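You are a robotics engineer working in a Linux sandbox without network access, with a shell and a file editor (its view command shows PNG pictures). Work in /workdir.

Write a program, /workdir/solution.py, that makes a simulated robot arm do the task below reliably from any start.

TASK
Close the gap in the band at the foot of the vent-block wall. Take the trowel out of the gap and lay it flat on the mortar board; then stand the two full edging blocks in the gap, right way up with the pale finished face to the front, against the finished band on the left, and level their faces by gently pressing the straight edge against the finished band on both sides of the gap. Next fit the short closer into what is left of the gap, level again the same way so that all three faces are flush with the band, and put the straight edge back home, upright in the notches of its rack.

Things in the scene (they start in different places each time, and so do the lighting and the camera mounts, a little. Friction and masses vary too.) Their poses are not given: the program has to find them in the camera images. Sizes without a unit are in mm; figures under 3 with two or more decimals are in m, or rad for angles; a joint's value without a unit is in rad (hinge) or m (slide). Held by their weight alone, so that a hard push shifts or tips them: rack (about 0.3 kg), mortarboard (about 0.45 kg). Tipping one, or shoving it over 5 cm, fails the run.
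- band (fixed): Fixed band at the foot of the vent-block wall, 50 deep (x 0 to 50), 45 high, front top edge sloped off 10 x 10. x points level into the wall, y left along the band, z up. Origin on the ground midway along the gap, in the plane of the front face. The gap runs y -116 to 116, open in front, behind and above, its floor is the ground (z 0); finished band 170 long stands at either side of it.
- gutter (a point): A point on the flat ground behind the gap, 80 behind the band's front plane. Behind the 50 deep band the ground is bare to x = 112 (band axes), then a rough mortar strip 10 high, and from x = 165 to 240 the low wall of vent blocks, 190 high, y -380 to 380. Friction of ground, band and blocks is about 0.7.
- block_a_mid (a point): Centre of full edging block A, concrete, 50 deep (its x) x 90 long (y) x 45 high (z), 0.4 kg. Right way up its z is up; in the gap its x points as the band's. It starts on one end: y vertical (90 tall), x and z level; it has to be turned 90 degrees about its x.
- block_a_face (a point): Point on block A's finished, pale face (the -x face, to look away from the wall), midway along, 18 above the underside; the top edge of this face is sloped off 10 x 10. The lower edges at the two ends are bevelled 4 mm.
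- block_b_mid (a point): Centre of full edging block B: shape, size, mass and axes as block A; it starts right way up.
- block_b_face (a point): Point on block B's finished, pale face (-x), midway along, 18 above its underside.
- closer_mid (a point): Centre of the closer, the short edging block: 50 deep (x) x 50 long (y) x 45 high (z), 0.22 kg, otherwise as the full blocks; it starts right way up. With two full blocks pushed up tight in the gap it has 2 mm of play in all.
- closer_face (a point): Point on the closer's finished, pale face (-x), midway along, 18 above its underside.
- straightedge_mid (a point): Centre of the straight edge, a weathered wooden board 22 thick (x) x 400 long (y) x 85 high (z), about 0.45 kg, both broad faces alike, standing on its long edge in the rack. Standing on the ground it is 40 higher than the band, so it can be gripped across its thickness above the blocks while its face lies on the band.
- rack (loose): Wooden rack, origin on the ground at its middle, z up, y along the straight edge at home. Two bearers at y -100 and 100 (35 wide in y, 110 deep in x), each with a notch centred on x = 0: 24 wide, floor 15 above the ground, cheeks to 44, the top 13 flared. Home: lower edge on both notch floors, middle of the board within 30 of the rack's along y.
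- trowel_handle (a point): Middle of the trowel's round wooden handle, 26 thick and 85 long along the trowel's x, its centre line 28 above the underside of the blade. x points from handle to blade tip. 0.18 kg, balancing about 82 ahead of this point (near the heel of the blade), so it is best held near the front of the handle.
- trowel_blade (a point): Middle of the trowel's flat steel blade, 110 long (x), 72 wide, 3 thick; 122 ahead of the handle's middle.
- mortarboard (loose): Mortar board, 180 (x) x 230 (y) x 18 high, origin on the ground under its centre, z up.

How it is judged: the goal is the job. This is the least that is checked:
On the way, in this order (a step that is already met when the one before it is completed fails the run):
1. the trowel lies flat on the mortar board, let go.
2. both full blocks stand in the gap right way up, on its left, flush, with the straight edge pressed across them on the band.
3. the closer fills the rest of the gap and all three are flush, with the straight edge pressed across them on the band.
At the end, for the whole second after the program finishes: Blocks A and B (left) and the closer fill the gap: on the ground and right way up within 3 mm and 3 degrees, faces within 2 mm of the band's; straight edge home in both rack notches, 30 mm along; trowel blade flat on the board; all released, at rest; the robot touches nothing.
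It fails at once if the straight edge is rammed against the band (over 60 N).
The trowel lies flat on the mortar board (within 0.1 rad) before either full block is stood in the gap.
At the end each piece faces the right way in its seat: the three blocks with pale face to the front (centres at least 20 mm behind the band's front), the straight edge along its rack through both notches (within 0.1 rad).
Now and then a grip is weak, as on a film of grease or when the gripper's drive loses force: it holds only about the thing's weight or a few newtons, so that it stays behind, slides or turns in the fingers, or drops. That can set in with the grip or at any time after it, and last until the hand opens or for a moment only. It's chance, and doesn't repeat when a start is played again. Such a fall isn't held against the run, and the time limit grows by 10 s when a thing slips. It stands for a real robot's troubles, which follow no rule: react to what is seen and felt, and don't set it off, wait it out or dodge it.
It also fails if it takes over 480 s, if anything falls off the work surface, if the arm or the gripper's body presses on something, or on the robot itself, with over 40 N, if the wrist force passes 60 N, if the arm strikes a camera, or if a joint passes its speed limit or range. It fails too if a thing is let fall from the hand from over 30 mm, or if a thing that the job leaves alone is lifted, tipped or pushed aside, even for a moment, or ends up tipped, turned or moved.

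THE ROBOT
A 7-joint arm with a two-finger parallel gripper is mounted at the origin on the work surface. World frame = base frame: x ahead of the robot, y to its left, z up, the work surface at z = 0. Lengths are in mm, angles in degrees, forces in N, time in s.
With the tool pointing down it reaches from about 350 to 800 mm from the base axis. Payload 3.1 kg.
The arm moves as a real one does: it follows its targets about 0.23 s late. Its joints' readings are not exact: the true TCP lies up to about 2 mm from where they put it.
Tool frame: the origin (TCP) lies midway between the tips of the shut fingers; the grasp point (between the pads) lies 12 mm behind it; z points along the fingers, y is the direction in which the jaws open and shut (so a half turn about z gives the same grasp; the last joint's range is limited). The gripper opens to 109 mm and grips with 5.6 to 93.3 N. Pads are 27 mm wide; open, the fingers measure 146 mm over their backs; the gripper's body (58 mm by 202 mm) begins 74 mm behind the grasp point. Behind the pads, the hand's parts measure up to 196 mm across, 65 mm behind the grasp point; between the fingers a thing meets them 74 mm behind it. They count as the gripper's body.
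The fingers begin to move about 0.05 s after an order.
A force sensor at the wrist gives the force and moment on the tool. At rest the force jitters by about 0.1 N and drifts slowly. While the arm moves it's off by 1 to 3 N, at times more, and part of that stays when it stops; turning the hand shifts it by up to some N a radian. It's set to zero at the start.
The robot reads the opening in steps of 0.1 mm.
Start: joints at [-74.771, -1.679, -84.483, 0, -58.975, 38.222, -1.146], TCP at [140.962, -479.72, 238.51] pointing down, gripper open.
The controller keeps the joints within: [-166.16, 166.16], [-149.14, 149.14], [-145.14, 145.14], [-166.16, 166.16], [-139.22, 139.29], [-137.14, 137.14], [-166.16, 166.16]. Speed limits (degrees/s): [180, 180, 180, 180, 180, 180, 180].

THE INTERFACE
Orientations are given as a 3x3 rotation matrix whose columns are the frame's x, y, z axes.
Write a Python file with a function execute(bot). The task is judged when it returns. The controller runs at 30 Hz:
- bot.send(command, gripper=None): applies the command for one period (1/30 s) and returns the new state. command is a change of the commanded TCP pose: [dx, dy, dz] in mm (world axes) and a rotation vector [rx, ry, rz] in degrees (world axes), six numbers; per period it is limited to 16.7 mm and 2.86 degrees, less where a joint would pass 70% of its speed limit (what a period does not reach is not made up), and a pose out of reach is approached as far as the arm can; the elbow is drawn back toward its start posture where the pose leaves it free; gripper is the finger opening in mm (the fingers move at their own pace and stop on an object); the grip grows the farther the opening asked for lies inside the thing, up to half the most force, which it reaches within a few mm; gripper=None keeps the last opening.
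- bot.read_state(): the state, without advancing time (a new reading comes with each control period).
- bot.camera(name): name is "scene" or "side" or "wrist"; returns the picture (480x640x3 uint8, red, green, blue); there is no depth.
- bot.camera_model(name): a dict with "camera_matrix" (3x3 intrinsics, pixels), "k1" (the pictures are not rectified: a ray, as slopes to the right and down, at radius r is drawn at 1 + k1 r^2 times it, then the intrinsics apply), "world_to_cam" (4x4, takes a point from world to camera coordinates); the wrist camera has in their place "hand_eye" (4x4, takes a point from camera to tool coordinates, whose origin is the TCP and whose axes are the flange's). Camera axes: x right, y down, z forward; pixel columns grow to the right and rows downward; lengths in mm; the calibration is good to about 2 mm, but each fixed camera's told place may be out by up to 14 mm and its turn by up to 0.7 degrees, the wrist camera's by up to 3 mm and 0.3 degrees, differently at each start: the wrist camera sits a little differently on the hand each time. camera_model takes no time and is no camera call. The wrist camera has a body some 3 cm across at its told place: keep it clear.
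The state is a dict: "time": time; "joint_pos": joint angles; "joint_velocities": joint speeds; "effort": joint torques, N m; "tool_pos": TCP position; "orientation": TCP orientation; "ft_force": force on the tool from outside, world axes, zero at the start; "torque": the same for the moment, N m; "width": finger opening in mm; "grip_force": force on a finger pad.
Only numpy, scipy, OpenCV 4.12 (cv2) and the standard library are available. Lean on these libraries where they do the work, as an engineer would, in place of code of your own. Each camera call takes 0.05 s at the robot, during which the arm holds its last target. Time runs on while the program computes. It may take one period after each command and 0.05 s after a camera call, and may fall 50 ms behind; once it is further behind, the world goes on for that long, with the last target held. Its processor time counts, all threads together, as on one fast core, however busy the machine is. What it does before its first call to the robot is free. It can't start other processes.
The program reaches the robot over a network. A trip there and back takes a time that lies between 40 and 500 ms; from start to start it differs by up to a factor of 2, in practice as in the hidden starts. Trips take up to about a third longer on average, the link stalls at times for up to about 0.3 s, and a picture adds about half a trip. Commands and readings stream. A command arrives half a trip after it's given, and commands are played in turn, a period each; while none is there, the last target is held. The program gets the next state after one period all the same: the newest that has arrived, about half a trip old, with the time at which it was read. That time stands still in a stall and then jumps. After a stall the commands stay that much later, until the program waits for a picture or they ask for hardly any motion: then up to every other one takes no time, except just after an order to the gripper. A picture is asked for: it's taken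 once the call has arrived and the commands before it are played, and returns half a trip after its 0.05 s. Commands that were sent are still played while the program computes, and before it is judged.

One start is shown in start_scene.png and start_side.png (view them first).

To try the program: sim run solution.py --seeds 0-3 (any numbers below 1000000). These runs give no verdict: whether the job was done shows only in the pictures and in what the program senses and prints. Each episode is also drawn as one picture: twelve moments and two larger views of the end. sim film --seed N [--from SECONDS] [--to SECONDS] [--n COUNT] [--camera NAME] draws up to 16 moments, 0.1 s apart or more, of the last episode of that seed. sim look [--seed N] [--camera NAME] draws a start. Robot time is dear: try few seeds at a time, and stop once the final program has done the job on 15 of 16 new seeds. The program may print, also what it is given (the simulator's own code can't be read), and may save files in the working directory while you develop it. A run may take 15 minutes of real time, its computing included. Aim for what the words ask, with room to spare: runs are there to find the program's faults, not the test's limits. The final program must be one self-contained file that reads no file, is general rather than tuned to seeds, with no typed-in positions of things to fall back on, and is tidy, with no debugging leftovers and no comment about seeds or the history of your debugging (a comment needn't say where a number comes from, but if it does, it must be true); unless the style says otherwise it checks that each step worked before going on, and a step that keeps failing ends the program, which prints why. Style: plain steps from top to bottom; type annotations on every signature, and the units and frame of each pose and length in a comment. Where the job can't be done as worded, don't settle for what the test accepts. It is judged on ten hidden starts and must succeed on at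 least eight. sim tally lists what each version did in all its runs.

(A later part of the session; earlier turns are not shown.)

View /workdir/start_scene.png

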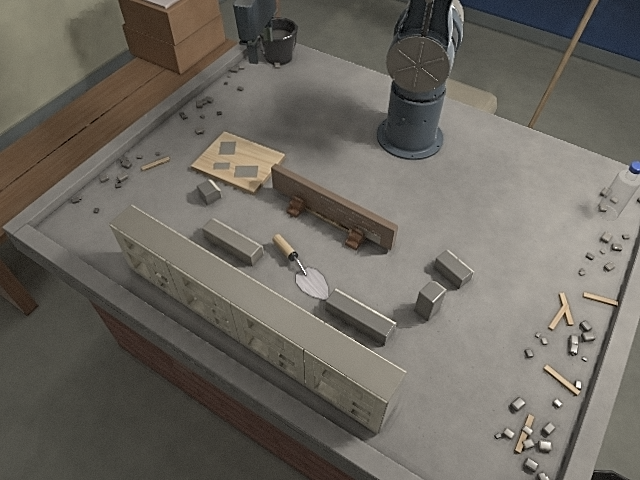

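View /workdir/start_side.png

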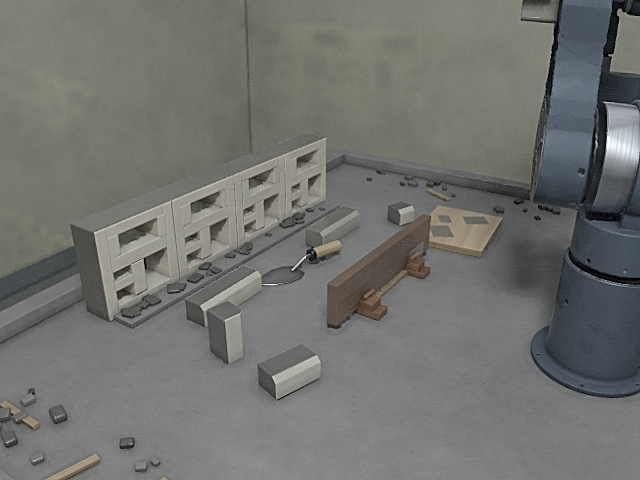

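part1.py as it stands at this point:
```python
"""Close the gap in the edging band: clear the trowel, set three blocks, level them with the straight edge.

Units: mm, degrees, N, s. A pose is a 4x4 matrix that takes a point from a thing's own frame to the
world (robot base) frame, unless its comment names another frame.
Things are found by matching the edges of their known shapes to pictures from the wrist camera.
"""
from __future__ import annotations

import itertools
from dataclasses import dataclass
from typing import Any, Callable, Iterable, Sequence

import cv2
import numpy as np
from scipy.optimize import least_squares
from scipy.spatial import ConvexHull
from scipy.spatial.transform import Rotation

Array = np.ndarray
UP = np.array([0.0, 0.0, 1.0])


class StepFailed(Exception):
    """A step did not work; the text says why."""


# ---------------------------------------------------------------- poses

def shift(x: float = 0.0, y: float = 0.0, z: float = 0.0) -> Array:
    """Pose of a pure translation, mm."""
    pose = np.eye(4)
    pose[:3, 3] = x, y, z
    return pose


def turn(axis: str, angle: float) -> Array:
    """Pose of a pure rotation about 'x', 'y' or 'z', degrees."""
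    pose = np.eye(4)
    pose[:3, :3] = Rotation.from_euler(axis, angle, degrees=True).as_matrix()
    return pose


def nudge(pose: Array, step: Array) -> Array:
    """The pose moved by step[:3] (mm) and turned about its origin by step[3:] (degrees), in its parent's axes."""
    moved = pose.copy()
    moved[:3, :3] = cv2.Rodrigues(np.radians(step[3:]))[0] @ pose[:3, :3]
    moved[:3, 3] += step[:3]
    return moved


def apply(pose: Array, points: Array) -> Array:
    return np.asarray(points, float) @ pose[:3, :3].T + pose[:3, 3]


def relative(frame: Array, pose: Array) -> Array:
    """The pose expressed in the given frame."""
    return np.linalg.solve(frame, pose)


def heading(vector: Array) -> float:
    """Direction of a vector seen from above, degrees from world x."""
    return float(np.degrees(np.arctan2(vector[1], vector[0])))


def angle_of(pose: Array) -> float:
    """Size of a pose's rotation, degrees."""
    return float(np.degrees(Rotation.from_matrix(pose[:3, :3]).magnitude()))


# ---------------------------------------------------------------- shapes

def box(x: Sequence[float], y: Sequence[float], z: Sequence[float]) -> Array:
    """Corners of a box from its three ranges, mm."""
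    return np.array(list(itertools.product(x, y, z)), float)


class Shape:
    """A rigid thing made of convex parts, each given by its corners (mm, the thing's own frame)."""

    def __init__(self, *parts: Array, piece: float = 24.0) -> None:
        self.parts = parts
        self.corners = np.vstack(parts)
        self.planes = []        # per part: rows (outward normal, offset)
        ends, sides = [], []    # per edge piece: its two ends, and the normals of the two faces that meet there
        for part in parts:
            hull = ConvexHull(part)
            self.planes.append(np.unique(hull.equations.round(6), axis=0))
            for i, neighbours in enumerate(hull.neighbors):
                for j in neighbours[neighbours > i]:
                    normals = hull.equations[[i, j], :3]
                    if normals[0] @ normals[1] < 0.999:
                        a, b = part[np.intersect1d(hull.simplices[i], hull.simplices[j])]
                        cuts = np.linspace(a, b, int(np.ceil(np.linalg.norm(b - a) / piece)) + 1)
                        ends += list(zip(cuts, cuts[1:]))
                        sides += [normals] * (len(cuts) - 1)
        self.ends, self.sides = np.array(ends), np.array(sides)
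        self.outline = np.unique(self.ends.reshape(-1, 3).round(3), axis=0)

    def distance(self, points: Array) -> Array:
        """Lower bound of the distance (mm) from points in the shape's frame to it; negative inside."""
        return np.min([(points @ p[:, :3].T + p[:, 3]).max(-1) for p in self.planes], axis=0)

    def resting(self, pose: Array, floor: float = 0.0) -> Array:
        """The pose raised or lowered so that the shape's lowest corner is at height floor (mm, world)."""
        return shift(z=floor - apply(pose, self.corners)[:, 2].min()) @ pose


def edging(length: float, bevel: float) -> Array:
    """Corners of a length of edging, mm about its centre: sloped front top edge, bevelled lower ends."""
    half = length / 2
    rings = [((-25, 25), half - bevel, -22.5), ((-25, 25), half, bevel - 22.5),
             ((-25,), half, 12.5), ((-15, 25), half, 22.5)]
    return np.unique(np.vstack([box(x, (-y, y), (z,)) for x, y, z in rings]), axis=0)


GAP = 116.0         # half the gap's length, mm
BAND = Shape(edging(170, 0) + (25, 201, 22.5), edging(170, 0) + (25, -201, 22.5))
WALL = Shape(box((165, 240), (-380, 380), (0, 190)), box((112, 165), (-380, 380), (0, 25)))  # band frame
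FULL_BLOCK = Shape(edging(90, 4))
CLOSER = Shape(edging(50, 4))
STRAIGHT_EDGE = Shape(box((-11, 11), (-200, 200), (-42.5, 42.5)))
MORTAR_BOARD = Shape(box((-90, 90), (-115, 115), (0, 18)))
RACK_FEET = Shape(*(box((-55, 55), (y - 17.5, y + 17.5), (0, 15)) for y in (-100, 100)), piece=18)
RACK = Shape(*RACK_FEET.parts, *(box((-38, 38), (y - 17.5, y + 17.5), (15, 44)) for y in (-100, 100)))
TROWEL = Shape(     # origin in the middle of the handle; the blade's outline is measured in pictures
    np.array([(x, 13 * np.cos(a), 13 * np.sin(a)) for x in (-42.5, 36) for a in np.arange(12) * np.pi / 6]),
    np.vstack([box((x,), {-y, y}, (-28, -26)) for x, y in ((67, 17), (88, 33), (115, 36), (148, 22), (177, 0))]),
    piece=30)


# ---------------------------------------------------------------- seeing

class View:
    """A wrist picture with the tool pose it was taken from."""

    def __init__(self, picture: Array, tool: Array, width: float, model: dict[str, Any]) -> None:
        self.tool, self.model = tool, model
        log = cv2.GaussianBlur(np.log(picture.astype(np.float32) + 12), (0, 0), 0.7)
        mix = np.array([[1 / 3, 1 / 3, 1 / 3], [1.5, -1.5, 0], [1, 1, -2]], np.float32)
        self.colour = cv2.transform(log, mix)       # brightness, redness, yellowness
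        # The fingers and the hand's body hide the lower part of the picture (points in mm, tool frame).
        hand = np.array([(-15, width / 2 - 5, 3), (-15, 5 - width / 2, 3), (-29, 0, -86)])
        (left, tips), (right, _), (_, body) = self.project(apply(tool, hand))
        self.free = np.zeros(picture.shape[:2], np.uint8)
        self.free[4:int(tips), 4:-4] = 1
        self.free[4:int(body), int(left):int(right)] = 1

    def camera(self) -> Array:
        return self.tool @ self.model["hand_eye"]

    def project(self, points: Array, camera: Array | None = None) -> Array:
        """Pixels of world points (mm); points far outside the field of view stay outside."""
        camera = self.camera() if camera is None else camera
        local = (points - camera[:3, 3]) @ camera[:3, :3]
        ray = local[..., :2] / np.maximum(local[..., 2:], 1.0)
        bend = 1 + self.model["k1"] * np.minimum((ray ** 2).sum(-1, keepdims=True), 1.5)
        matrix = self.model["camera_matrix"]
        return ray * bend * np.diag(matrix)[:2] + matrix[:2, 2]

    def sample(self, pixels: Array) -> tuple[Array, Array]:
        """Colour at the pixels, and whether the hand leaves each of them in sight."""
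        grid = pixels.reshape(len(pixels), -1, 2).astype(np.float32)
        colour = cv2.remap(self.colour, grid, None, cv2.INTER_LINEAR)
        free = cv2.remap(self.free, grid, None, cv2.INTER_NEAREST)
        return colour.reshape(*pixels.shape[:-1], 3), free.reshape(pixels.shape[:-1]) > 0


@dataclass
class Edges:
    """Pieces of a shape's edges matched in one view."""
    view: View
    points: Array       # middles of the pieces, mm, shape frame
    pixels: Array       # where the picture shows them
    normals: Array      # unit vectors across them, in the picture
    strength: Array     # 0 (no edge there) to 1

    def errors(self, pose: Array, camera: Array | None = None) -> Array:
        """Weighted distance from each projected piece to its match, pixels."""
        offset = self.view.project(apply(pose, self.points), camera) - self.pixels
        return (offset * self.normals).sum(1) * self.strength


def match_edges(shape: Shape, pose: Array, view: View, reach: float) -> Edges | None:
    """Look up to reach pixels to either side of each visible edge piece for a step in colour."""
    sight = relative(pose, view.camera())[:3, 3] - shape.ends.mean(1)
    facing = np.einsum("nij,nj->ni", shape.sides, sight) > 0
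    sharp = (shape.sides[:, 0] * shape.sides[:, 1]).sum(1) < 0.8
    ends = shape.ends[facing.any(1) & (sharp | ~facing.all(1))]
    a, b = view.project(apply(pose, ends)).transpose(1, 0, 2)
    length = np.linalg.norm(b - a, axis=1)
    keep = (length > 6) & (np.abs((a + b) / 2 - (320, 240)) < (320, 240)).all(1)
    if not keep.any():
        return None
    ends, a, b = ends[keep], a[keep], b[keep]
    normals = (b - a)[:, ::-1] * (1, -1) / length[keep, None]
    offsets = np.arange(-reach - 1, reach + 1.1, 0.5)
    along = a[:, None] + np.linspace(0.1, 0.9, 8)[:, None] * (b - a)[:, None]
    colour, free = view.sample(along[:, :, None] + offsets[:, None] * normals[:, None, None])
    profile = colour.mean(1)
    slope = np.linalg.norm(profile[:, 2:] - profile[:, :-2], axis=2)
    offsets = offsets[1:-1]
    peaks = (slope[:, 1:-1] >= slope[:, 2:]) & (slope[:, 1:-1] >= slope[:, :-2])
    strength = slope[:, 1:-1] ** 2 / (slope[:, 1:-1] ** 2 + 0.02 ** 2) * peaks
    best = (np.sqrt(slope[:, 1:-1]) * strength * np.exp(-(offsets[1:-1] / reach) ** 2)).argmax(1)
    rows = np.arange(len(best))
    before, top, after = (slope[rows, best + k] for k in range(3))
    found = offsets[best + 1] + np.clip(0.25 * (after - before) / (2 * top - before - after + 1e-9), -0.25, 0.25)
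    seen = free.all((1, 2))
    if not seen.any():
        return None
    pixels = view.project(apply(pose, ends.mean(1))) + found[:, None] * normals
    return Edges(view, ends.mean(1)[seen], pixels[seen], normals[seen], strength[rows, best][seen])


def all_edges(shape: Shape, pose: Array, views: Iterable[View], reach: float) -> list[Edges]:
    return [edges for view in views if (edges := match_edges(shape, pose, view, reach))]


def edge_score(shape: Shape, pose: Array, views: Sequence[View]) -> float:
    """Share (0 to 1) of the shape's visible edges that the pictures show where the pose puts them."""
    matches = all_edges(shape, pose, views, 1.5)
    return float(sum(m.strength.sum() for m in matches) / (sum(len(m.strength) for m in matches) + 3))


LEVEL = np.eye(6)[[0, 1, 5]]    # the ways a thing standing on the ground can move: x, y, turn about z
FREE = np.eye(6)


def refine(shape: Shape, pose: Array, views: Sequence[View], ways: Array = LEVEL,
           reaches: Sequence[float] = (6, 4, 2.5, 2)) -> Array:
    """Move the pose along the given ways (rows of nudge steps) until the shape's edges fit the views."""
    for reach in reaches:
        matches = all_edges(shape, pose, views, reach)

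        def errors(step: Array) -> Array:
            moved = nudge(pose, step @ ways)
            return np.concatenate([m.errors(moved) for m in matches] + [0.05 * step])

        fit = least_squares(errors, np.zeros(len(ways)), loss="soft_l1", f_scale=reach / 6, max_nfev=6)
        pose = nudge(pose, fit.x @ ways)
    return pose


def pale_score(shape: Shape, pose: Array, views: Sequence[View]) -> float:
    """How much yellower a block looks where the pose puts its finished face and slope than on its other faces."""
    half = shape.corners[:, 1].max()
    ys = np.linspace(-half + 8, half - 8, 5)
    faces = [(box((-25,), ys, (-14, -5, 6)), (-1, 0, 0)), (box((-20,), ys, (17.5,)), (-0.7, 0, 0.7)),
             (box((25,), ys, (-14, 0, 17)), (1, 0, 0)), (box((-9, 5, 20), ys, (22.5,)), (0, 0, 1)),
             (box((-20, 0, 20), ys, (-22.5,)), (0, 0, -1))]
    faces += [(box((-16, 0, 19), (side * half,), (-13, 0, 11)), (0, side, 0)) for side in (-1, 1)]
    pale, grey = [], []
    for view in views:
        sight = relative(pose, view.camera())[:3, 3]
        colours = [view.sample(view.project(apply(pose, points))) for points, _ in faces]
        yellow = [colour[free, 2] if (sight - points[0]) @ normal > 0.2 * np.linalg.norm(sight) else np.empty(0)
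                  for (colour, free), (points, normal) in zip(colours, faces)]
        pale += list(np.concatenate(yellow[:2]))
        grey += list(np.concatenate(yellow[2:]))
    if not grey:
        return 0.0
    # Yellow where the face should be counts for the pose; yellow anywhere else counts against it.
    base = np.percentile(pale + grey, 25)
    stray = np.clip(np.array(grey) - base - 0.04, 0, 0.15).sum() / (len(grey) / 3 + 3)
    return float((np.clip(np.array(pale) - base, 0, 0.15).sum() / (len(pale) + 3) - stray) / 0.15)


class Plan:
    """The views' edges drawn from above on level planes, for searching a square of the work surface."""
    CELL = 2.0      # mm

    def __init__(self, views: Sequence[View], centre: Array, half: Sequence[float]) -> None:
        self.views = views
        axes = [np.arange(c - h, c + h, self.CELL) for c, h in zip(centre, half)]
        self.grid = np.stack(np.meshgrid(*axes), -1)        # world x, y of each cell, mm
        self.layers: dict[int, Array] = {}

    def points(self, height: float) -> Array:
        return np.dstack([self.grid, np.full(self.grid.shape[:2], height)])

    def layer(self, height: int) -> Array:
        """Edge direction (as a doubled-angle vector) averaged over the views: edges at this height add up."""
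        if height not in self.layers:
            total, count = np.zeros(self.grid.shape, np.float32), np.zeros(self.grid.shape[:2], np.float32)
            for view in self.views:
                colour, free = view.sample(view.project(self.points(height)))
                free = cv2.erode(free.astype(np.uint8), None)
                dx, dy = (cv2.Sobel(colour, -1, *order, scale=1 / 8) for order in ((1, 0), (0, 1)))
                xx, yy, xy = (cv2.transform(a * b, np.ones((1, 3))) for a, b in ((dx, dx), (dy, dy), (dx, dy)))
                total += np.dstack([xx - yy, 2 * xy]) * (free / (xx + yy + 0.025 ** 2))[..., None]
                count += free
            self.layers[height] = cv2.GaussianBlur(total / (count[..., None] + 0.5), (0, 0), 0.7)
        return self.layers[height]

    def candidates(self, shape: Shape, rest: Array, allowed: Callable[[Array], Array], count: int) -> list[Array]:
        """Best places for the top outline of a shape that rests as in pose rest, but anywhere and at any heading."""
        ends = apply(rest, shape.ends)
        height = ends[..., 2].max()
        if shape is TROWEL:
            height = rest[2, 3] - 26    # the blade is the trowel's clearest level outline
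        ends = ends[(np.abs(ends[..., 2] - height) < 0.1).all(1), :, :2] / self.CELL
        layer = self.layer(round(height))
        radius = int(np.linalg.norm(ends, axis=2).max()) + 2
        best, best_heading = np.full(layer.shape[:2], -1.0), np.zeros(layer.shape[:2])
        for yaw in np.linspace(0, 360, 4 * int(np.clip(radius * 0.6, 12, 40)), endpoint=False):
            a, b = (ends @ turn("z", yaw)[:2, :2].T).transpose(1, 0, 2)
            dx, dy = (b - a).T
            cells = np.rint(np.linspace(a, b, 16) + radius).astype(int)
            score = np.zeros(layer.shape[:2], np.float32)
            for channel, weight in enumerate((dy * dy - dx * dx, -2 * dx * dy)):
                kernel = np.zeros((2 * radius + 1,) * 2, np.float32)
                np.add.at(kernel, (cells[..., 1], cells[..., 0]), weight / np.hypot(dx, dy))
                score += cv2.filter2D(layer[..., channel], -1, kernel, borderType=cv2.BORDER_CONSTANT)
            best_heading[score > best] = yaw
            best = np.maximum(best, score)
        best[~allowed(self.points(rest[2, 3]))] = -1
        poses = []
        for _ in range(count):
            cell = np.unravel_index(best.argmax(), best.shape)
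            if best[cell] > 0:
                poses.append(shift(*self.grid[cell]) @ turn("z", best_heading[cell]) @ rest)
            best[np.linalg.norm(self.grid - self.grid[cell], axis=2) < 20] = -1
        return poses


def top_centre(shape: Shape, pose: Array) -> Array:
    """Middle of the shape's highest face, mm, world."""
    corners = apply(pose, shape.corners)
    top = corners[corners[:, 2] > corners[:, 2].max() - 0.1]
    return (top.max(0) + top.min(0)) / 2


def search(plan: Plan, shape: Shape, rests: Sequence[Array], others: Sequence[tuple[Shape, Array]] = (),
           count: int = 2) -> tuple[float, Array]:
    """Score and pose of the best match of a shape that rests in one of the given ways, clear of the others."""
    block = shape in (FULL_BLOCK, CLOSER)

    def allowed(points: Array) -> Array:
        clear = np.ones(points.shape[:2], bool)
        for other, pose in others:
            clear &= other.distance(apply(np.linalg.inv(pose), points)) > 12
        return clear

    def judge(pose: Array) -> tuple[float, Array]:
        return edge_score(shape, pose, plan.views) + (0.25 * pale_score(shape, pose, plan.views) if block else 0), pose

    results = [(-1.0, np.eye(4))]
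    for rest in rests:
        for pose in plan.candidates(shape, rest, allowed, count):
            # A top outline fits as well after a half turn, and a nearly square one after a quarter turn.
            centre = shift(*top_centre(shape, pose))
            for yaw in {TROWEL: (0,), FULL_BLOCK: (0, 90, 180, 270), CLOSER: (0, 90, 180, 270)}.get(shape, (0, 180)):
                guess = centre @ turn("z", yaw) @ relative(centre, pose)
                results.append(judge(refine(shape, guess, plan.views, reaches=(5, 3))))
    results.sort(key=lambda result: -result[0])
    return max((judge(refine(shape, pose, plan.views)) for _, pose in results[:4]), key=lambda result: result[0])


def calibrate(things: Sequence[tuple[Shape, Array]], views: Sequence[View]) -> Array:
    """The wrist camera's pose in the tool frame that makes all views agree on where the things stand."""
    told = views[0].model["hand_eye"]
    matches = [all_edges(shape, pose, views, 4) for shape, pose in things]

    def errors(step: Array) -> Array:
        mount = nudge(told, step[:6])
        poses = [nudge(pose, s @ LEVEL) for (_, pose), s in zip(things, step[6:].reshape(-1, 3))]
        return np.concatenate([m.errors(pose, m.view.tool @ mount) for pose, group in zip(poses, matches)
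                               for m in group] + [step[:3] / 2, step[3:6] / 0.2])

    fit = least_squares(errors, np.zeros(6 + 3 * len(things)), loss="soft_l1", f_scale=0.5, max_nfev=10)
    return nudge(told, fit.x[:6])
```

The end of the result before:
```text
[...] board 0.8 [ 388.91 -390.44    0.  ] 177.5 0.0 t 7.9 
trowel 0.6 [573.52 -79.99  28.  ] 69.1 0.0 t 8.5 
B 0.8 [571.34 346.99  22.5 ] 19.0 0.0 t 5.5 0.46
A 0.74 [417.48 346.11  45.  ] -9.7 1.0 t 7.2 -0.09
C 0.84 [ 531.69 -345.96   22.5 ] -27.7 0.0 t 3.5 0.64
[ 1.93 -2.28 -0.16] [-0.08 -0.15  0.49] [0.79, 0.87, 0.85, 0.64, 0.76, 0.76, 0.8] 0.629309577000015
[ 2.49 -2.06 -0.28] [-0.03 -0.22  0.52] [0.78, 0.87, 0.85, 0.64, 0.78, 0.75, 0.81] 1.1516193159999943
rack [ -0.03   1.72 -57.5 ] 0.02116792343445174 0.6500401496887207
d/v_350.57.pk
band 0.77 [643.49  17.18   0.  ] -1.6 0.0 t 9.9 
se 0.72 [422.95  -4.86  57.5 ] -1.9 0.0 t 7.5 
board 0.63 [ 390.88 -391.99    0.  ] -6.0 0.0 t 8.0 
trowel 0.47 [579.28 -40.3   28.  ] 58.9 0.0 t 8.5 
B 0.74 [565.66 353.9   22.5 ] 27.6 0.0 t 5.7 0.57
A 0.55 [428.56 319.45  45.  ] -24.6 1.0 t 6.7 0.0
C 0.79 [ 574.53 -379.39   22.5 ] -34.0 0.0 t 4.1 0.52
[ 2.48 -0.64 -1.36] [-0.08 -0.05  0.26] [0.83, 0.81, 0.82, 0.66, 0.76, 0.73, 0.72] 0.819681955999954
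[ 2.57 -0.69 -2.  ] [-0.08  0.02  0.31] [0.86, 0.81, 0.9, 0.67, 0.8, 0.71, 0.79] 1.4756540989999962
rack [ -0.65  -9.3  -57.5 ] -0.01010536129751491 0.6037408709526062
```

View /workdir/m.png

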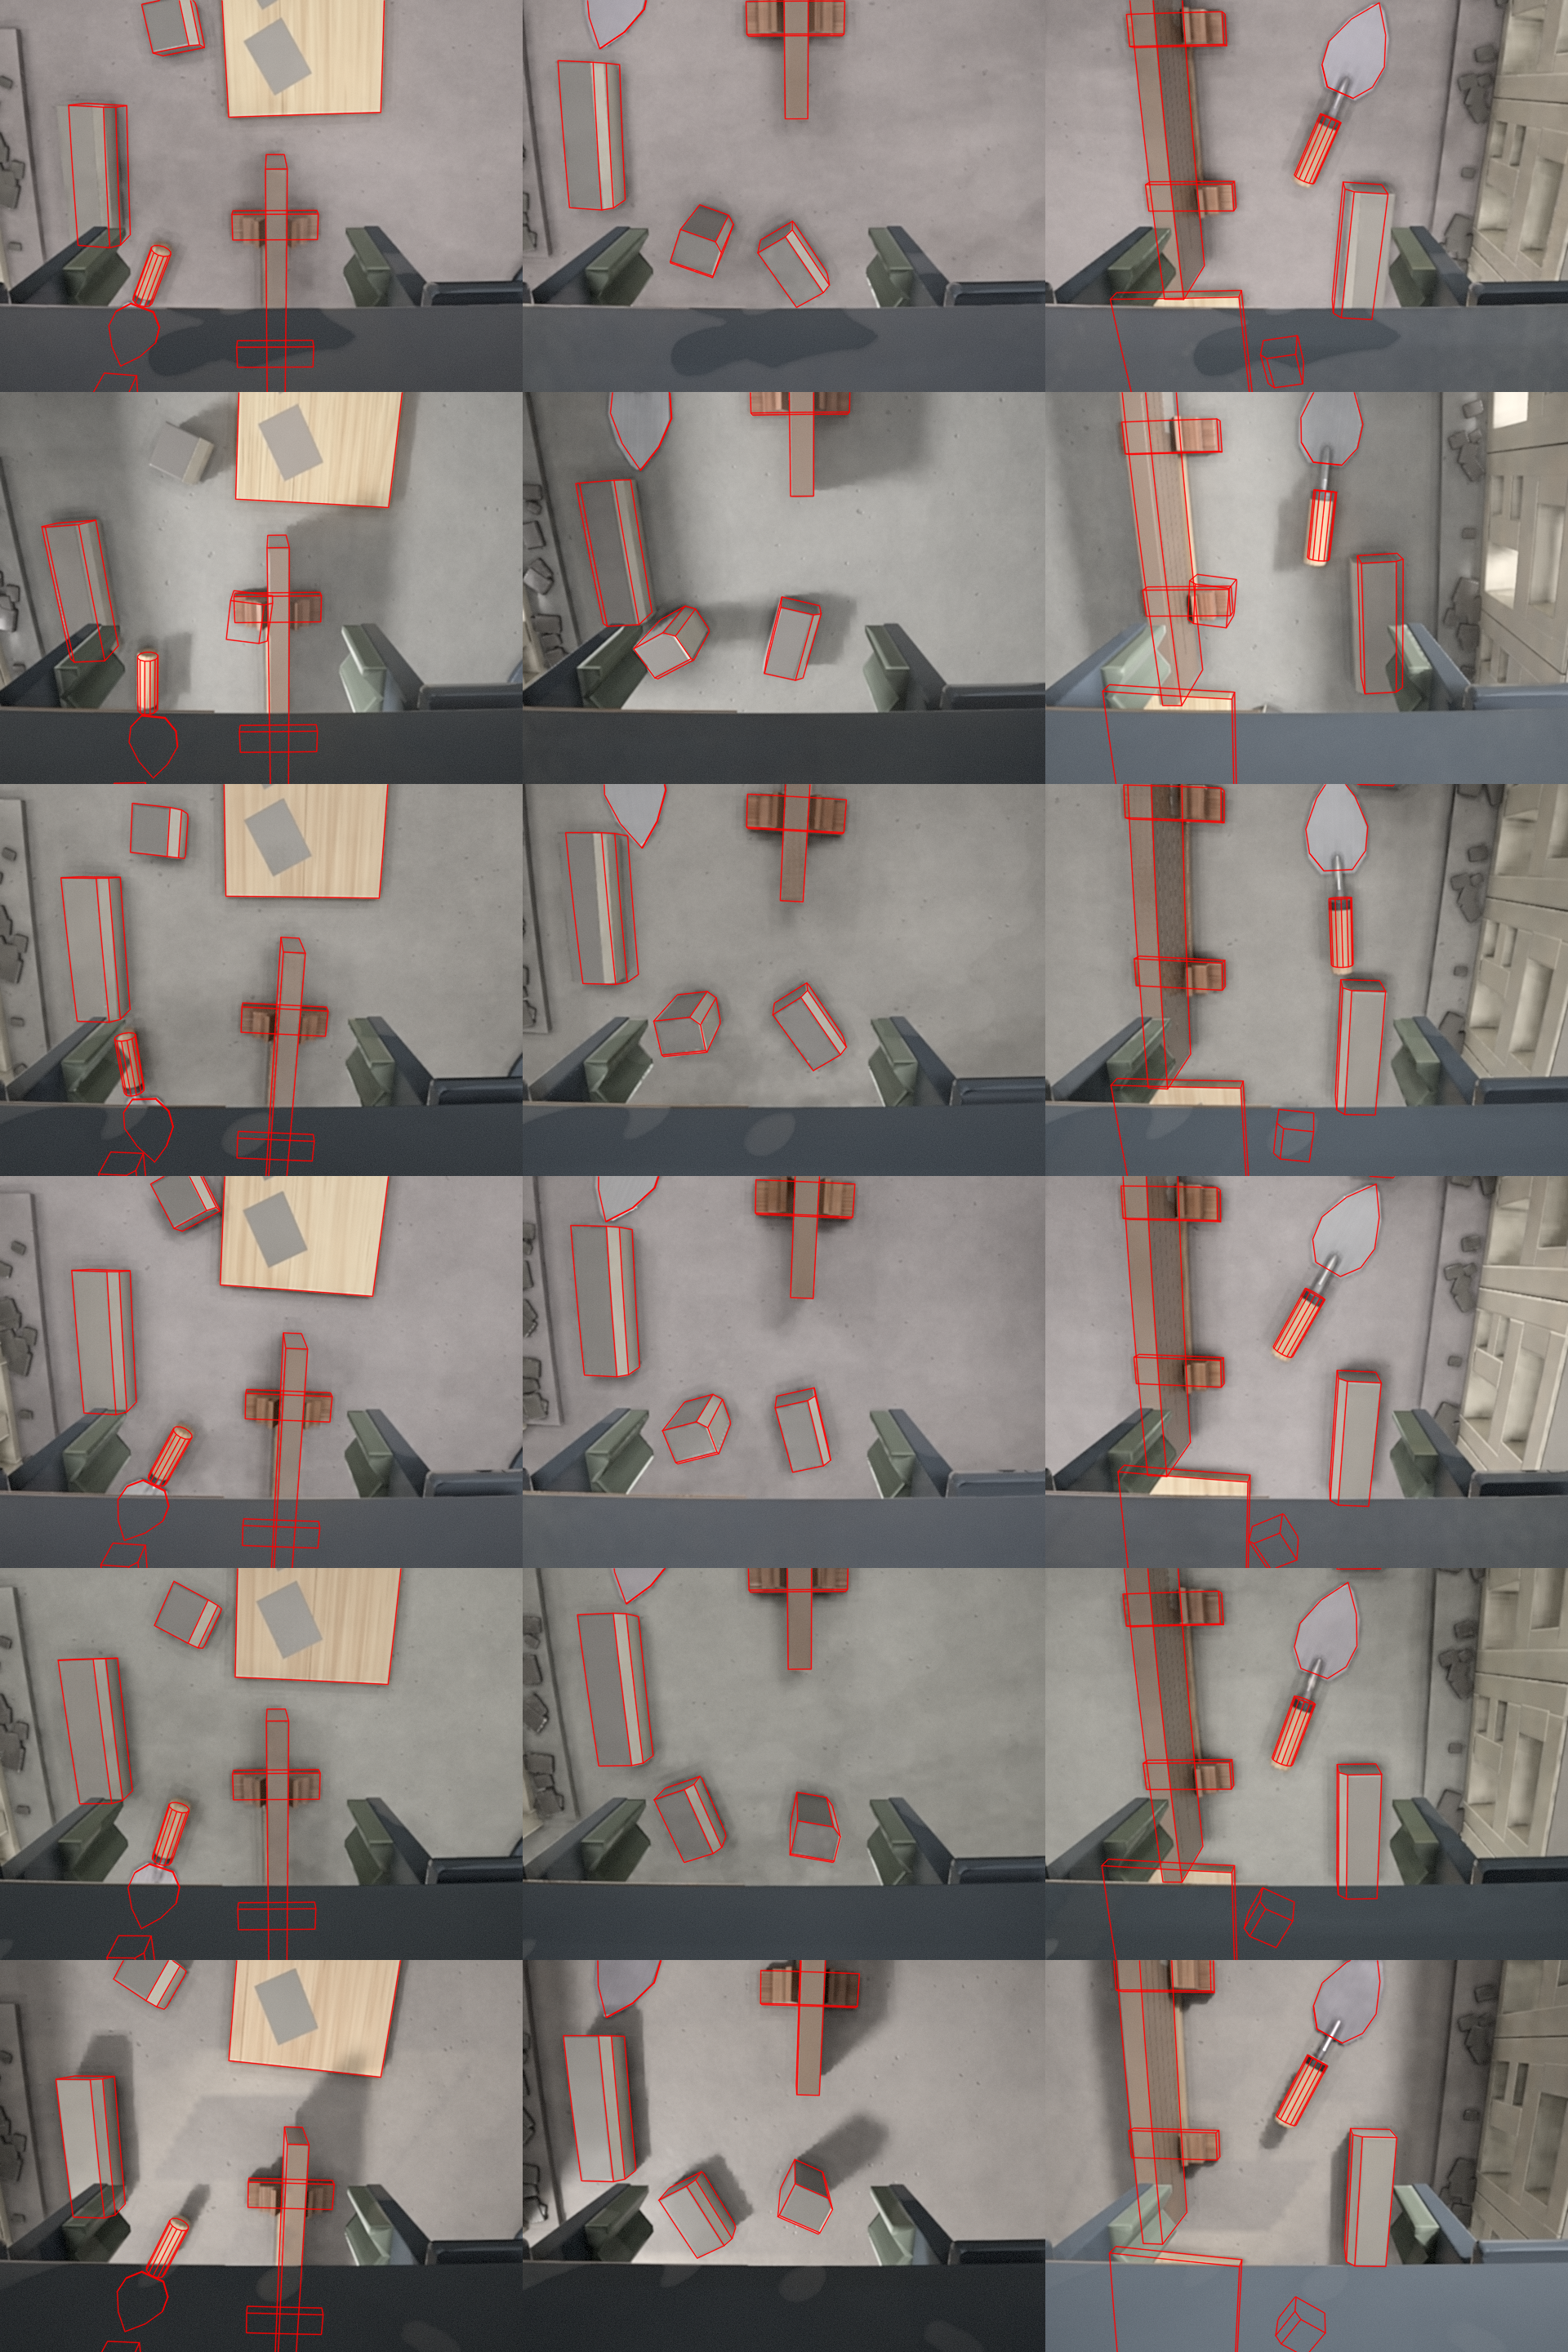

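```bash
cd /workdir; python3 - <<'E'
s=open('part1.py').read()
a=s.index("class Plan:");b=s.index("def top_centre")
s=s[:a]+'''class Plan:
    """The views' edges drawn from above on level planes, for searching a rectangle of the work surface."""
    CELL = 2.0      # mm

    def __init__(self, views: Sequence[View], centre: Sequence[float], half: Sequence[float]) -> None:
        self.views = views
        axes = [np.arange(c - h, c + h, self.CELL) for c, h in zip(centre, half)]
        self.grid = np.stack(np.meshgrid(*axes), -1)        # world x, y of each cell, mm
        self.layers: dict[int, Array] = {}

    def points(self, height: float) -> Array:
        return np.dstack([self.grid, np.full(self.grid.shape[:2], height)])

    def layer(self, height: int) -> Array:
        """Edge directions (complex, angle doubled) averaged over the views: edges at this height add up."""
        if height not in self.layers:
            total, count = np.zeros(self.grid.shape[:2], np.complex64), np.zeros(self.grid.shape[:2], np.float32)
            points = self.points(height)
            for view in self.views:
                colour, free = view.sample(view.project(points))
                free = cv2.erode(free.astype(np.uint8), None)
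                dx, dy = (cv2.Sobel(colour, -1, *order, scale=1 / 8) for order in ((1, 0), (0, 1)))
                xx, yy, xy = (cv2.transform(a * b, np.ones((1, 3))) for a, b in ((dx, dx), (dy, dy), (dx, dy)))
                total += (xx - yy + 2j * xy) * (free / (xx + yy + 0.02 ** 2))
                count += free
            self.layers[height] = ndimage.gaussian_filter(total / (count + 0.5), 0.7)
        return self.layers[height]

    def candidates(self, shape: Shape, rest: Array, others: Sequence[Placed], count: int) -> list[Array]:
        """Best places for the top outline of a shape that rests as in pose rest, but anywhere and at any heading."""
        height = rest[2, 3] - 26 if shape is TROWEL else top_centre(shape, rest)[2]     # the trowel: its blade
        ends = apply(rest, shape.ends)
        ends = ends[(np.abs(ends[..., 2] - height) < 0.1).all(1)]
        middle = (ends.max((0, 1)) + ends.min((0, 1))) / 2 * (1, 1, 0)
        ends = (ends - middle) @ (1, 1j, 0) / self.CELL
        layer, radius = self.layer(round(height)), int(np.abs(ends).max()) + 2
        size = [fft.next_fast_len(n + radius) for n in layer.shape]
        spectrum = fft.fft2(layer, size)
        best, best_heading = np.full(layer.shape, -1.0, np.float32), np.zeros(layer.shape)
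        for yaw in np.linspace(0, 360 if shape is TROWEL else 180, max(radius, 30), endpoint=False):
            a, b = (ends * np.exp(1j * np.radians(yaw))).T
            cells = np.rint(-np.linspace(a, b, 16))
            kernel = np.zeros(size, np.complex64)
            np.add.at(kernel, (cells.imag.astype(int), cells.real.astype(int)), -np.conj(b - a) ** 2 / np.abs(b - a))
            score = fft.ifft2(spectrum * fft.fft2(kernel)).real[:layer.shape[0], :layer.shape[1]]
            best_heading[score > best] = yaw
            best = np.maximum(best, score)
        poses = []
        while len(poses) < count and best.max() > 0:
            cell = np.unravel_index(best.argmax(), best.shape)
            pose = shift(*self.grid[cell]) @ turn("z", best_heading[cell]) @ shift(*-middle) @ rest
            if all(other.distance(relative(where, pose)[:3, 3]) > 10 for other, where in others):
                poses.append(pose)
            cv2.circle(best, (int(cell[1]), int(cell[0])), 8, -1.0, cv2.FILLED)
        return poses


'''+s[b:]
s=s.replace("from scipy.optimize","from scipy import fft, ndimage\nfrom scipy.optimize")
s=s.replace("def edging(","Placed = tuple[Shape, Array]     # a shape and its pose\n\n\ndef edging(")
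a=s.index("    def allowed(");b=s.index("    def judge")
s=s[:a]+s[b:]
s=s.replace("rest, allowed, count","rest, others, count").replace("Sequence[tuple[Shape, Array]]","Sequence[Placed]")
s=s.replace("for x in (-42.5, 36)","for x in (-45, 42.5)").replace("reaches=(5, 3)","reaches=(4, 2.5)").replace("results[:4]","results[:2]")
s=s.replace("return max((judge(refine(shape, pose, plan.views))","return max((judge(refine(shape, pose, plan.views, reaches=(3, 2)))")
open('part1.py','w').write(s)
s=open('tv.py').read()
a=s.index("    P=Plan");b=s.index("    I+=")
s=s[:a]+'''    P=Plan(V,np.array([520,0]),(260,540));th=[];h0=m['hand_eye']
    for n,sh,rests in[('se',STRAIGHT_EDGE,[shift(z=57.5)]),('board',MORTAR_BOARD,[np.eye(4)]),('band',BAND,[np.eye(4)]),('trowel',TROWEL,[shift(z=28)]),('B',FULL_BLOCK,[shift(z=22.5)]),('A',FULL_BLOCK,[shift(z=45)@turn('x',a) for a in(90,-90)]),('C',CLOSER,[shift(z=22.5)])]:
        t=time.process_time();s,p=search(P,sh,rests,th);th.append((sh,p))
        print(n,round(s,2),p[:3,3],round(heading(p[:3,0]),1),p[2,1].round(),'t',round(time.process_time()-t,1),round(pale_score(sh,p,V),2) if n in'ABC' else '')
        if n=='se':
            r=refine(RACK_FEET,p@shift(z=-57.5),V,reaches=(10,6,4,2.5,2));th.append((RACK_FEET,r))
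        if n in('board','C'):
          t=time.process_time()
          for i in range(2):
            m['hand_eye']=calibrate(th,V);th=[(s,refine(s,p,V,reaches=(3,))) for s,p in th]
          print(m['hand_eye'][:3,3]-h0[:3,3],Rotation.from_matrix(m['hand_eye'][:3,:3]@h0[:3,:3].T).as_rotvec(degrees=True),[round(edge_score(s,p,V),2) for s,p in th],time.process_time()-t)
          P=Plan(V,np.array([520,0]),(260,540))
'''+s[b:]
open('tv.py','w').write(s)
E
export OMP_NUM_THREADS=1 OPENBLAS_NUM_THREADS=1; python3 tv.py
```

```text
d/v_281.38.pk
se 0.7 [438.68 -24.89  57.5 ] 179.5 0.0 t 2.1 
board 0.82 [ 405.91 -387.82    0.  ] 1.8 0.0 t 1.4 
[ 0.66 -0.87 -2.99] [0.09 0.03 0.61] [0.87, 0.65, 0.83] 0.33151819900000046
band 0.76 [647.18   0.05   0.  ] -3.1 0.0 t 1.8 
trowel 0.46 [589.2  -61.23  28.  ] 59.0 0.0 t 0.5 
B 0.85 [442.66 367.65  22.5 ] 31.4 0.0 t 0.3 0.29
A 0.83 [550.71 323.69  45.  ] -21.6 1.0 t 0.8 0.28
C 0.87 [ 547.65 -369.95   22.5 ] 9.4 0.0 t 0.4 0.46
[ 2.19 -1.49 -4.09] [ 0.03 -0.16  0.64] [0.87, 0.66, 0.83, 0.77, 0.45, 0.79, 0.78, 0.76] 0.955796458
d/v_294.20.pk
se 0.48 [434.91 -41.49  57.5 ] 0.2 0.0 t 1.3 
board 0.68 [ 386.78 -393.93    0.  ] 176.9 0.0 t 0.7 
[-0.04 -1.41 -1.37] [ 0.02 -0.08  0.45] [0.59, 0.52, 0.86] 0.2622253720000014
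band 0.63 [634.53  26.22   0.  ] 3.0 0.0 t 1.5 
trowel 0.53 [605.83 -44.    28.  ] 83.9 0.0 t 0.4 
B 0.71 [444.8 341.2  22.5] -13.5 0.0 t 0.3 0.41
A 0.87 [586.98 331.32  45.  ] 28.8 1.0 t 0.7 0.6
C 0.69 [ 538.31 -332.75   22.5 ] -22.8 0.0 t 0.3 0.62
[-1.71 -3.77 -0.43] [-0.05  0.13  0.57] [0.71, 0.59, 0.9, 0.81, 0.64, 0.74, 0.75, 0.78] 0.7998893529999975
d/v_303.57.pk
se 0.71 [431.1  -29.72  57.5 ] 176.4 0.0 t 1.4 
board 0.78 [ 403.47 -390.06    0.  ] 179.2 0.0 t 1.0 
[-0.37 -0.45  0.12] [ 0.13 -0.04  0.46] [0.81, 0.66, 0.81] 0.520841198000003
band 0.73 [639.05 -14.12   0.  ] -3.5 0.0 t 1.8 
trowel 0.57 [635.87 -64.63  28.  ] 96.9 0.0 t 0.6 
B 0.86 [422.2  334.65  22.5 ] 32.9 0.0 t 0.4 0.23
A 0.85 [566.14 319.27  45.  ] 8.1 1.0 t 0.8 0.46
C 0.96 [ 564.71 -348.45   22.5 ] -7.4 0.0 t 0.3 0.6
[-0.68 -0.49 -0.36] [ 0.15 -0.05  0.54] [0.82, 0.68, 0.82, 0.74, 0.55, 0.8, 0.73, 0.82] 0.8192405629999975
d/v_319.79.pk
se 0.76 [426.76 -25.14  57.5 ] 177.4 0.0 t 0.9 
board 0.81 [ 404.49 -388.4     0.  ] -4.3 0.0 t 0.6 
[-0.88 -1.46 -0.89] [-0.21 -0.01  0.35] [0.84, 0.67, 0.86] 0.25624133099999824
band 0.79 [629.5  -12.44   0.  ] -3.0 0.0 t 1.4 
trowel 0.61 [579.87 -57.05  28.  ] 60.0 0.0 t 0.5 
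B 0.91 [431.86 350.13  22.5 ] 13.2 0.0 t 0.4 0.32
A 0.9 [558.93 336.37  45.  ] 15.5 1.0 t 0.9 0.41
C 0.93 [ 535.53 -376.08   22.5 ] 25.8 0.0 t 0.4 0.53
[-0.96 -2.01 -0.96] [-0.29 -0.03  0.34] [0.84, 0.67, 0.87, 0.79, 0.62, 0.85, 0.79, 0.8] 0.8132523470000024
d/v_331.68.pk
se 0.64 [434.94 -41.76  57.5 ] -0.1 0.0 t 1.0 
board 0.8 [ 388.9  -390.44    0.  ] -2.5 0.0 t 0.8 
[ 1.11 -1.08 -0.21] [ 0.09 -0.06  0.42] [0.87, 0.65, 0.85] 0.3634740629999982
band 0.78 [624.89 -16.52   0.  ] 0.4 0.0 t 1.4 
trowel 0.48 [578.53 -82.82  28.  ] 71.6 0.0 t 0.5 
B 0.93 [572.61 347.15  22.5 ] 18.7 0.0 t 0.4 0.51
A 0.73 [417.24 347.25  45.  ] -10.7 1.0 t 0.9 -0.1
C 0.97 [ 531.96 -346.26   22.5 ] -28.2 0.0 t 0.3 0.64
[ 2.51 -1.56 -0.65] [ 0.05 -0.23  0.51] [0.87, 0.65, 0.85, 0.79, 0.53, 0.79, 0.76, 0.82] 0.9661223310000011
d/v_350.57.pk
se 0.72 [423.02  -4.81  57.5 ] -1.9 0.0 t 0.8 
board 0.69 [ 390.61 -394.52    0.  ] 174.0 0.0 t 0.5 
[ 5.61 -1.03 -1.69] [-0.13 -0.51  0.39] [0.8, 0.54, 0.72] 0.25261505399999606
band 0.82 [643.82  15.83   0.  ] -1.5 0.0 t 1.4 
trowel 0.62 [582.1  -45.05  28.  ] 61.2 0.0 t 0.5 
B 0.87 [566.01 354.62  22.5 ] 27.2 0.0 t 0.5 0.6
A 0.71 [429.03 320.94  45.  ] -24.9 1.0 t 0.9 0.0
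C 0.77 [ 573.94 -381.02   22.5 ] -36.8 0.0 t 0.4 0.53
[ 4.37 -0.81 -1.94] [-0.09 -0.21  0.34] [0.81, 0.59, 0.9, 0.85, 0.68, 0.79, 0.71, 0.78] 0.9705174899999989
```

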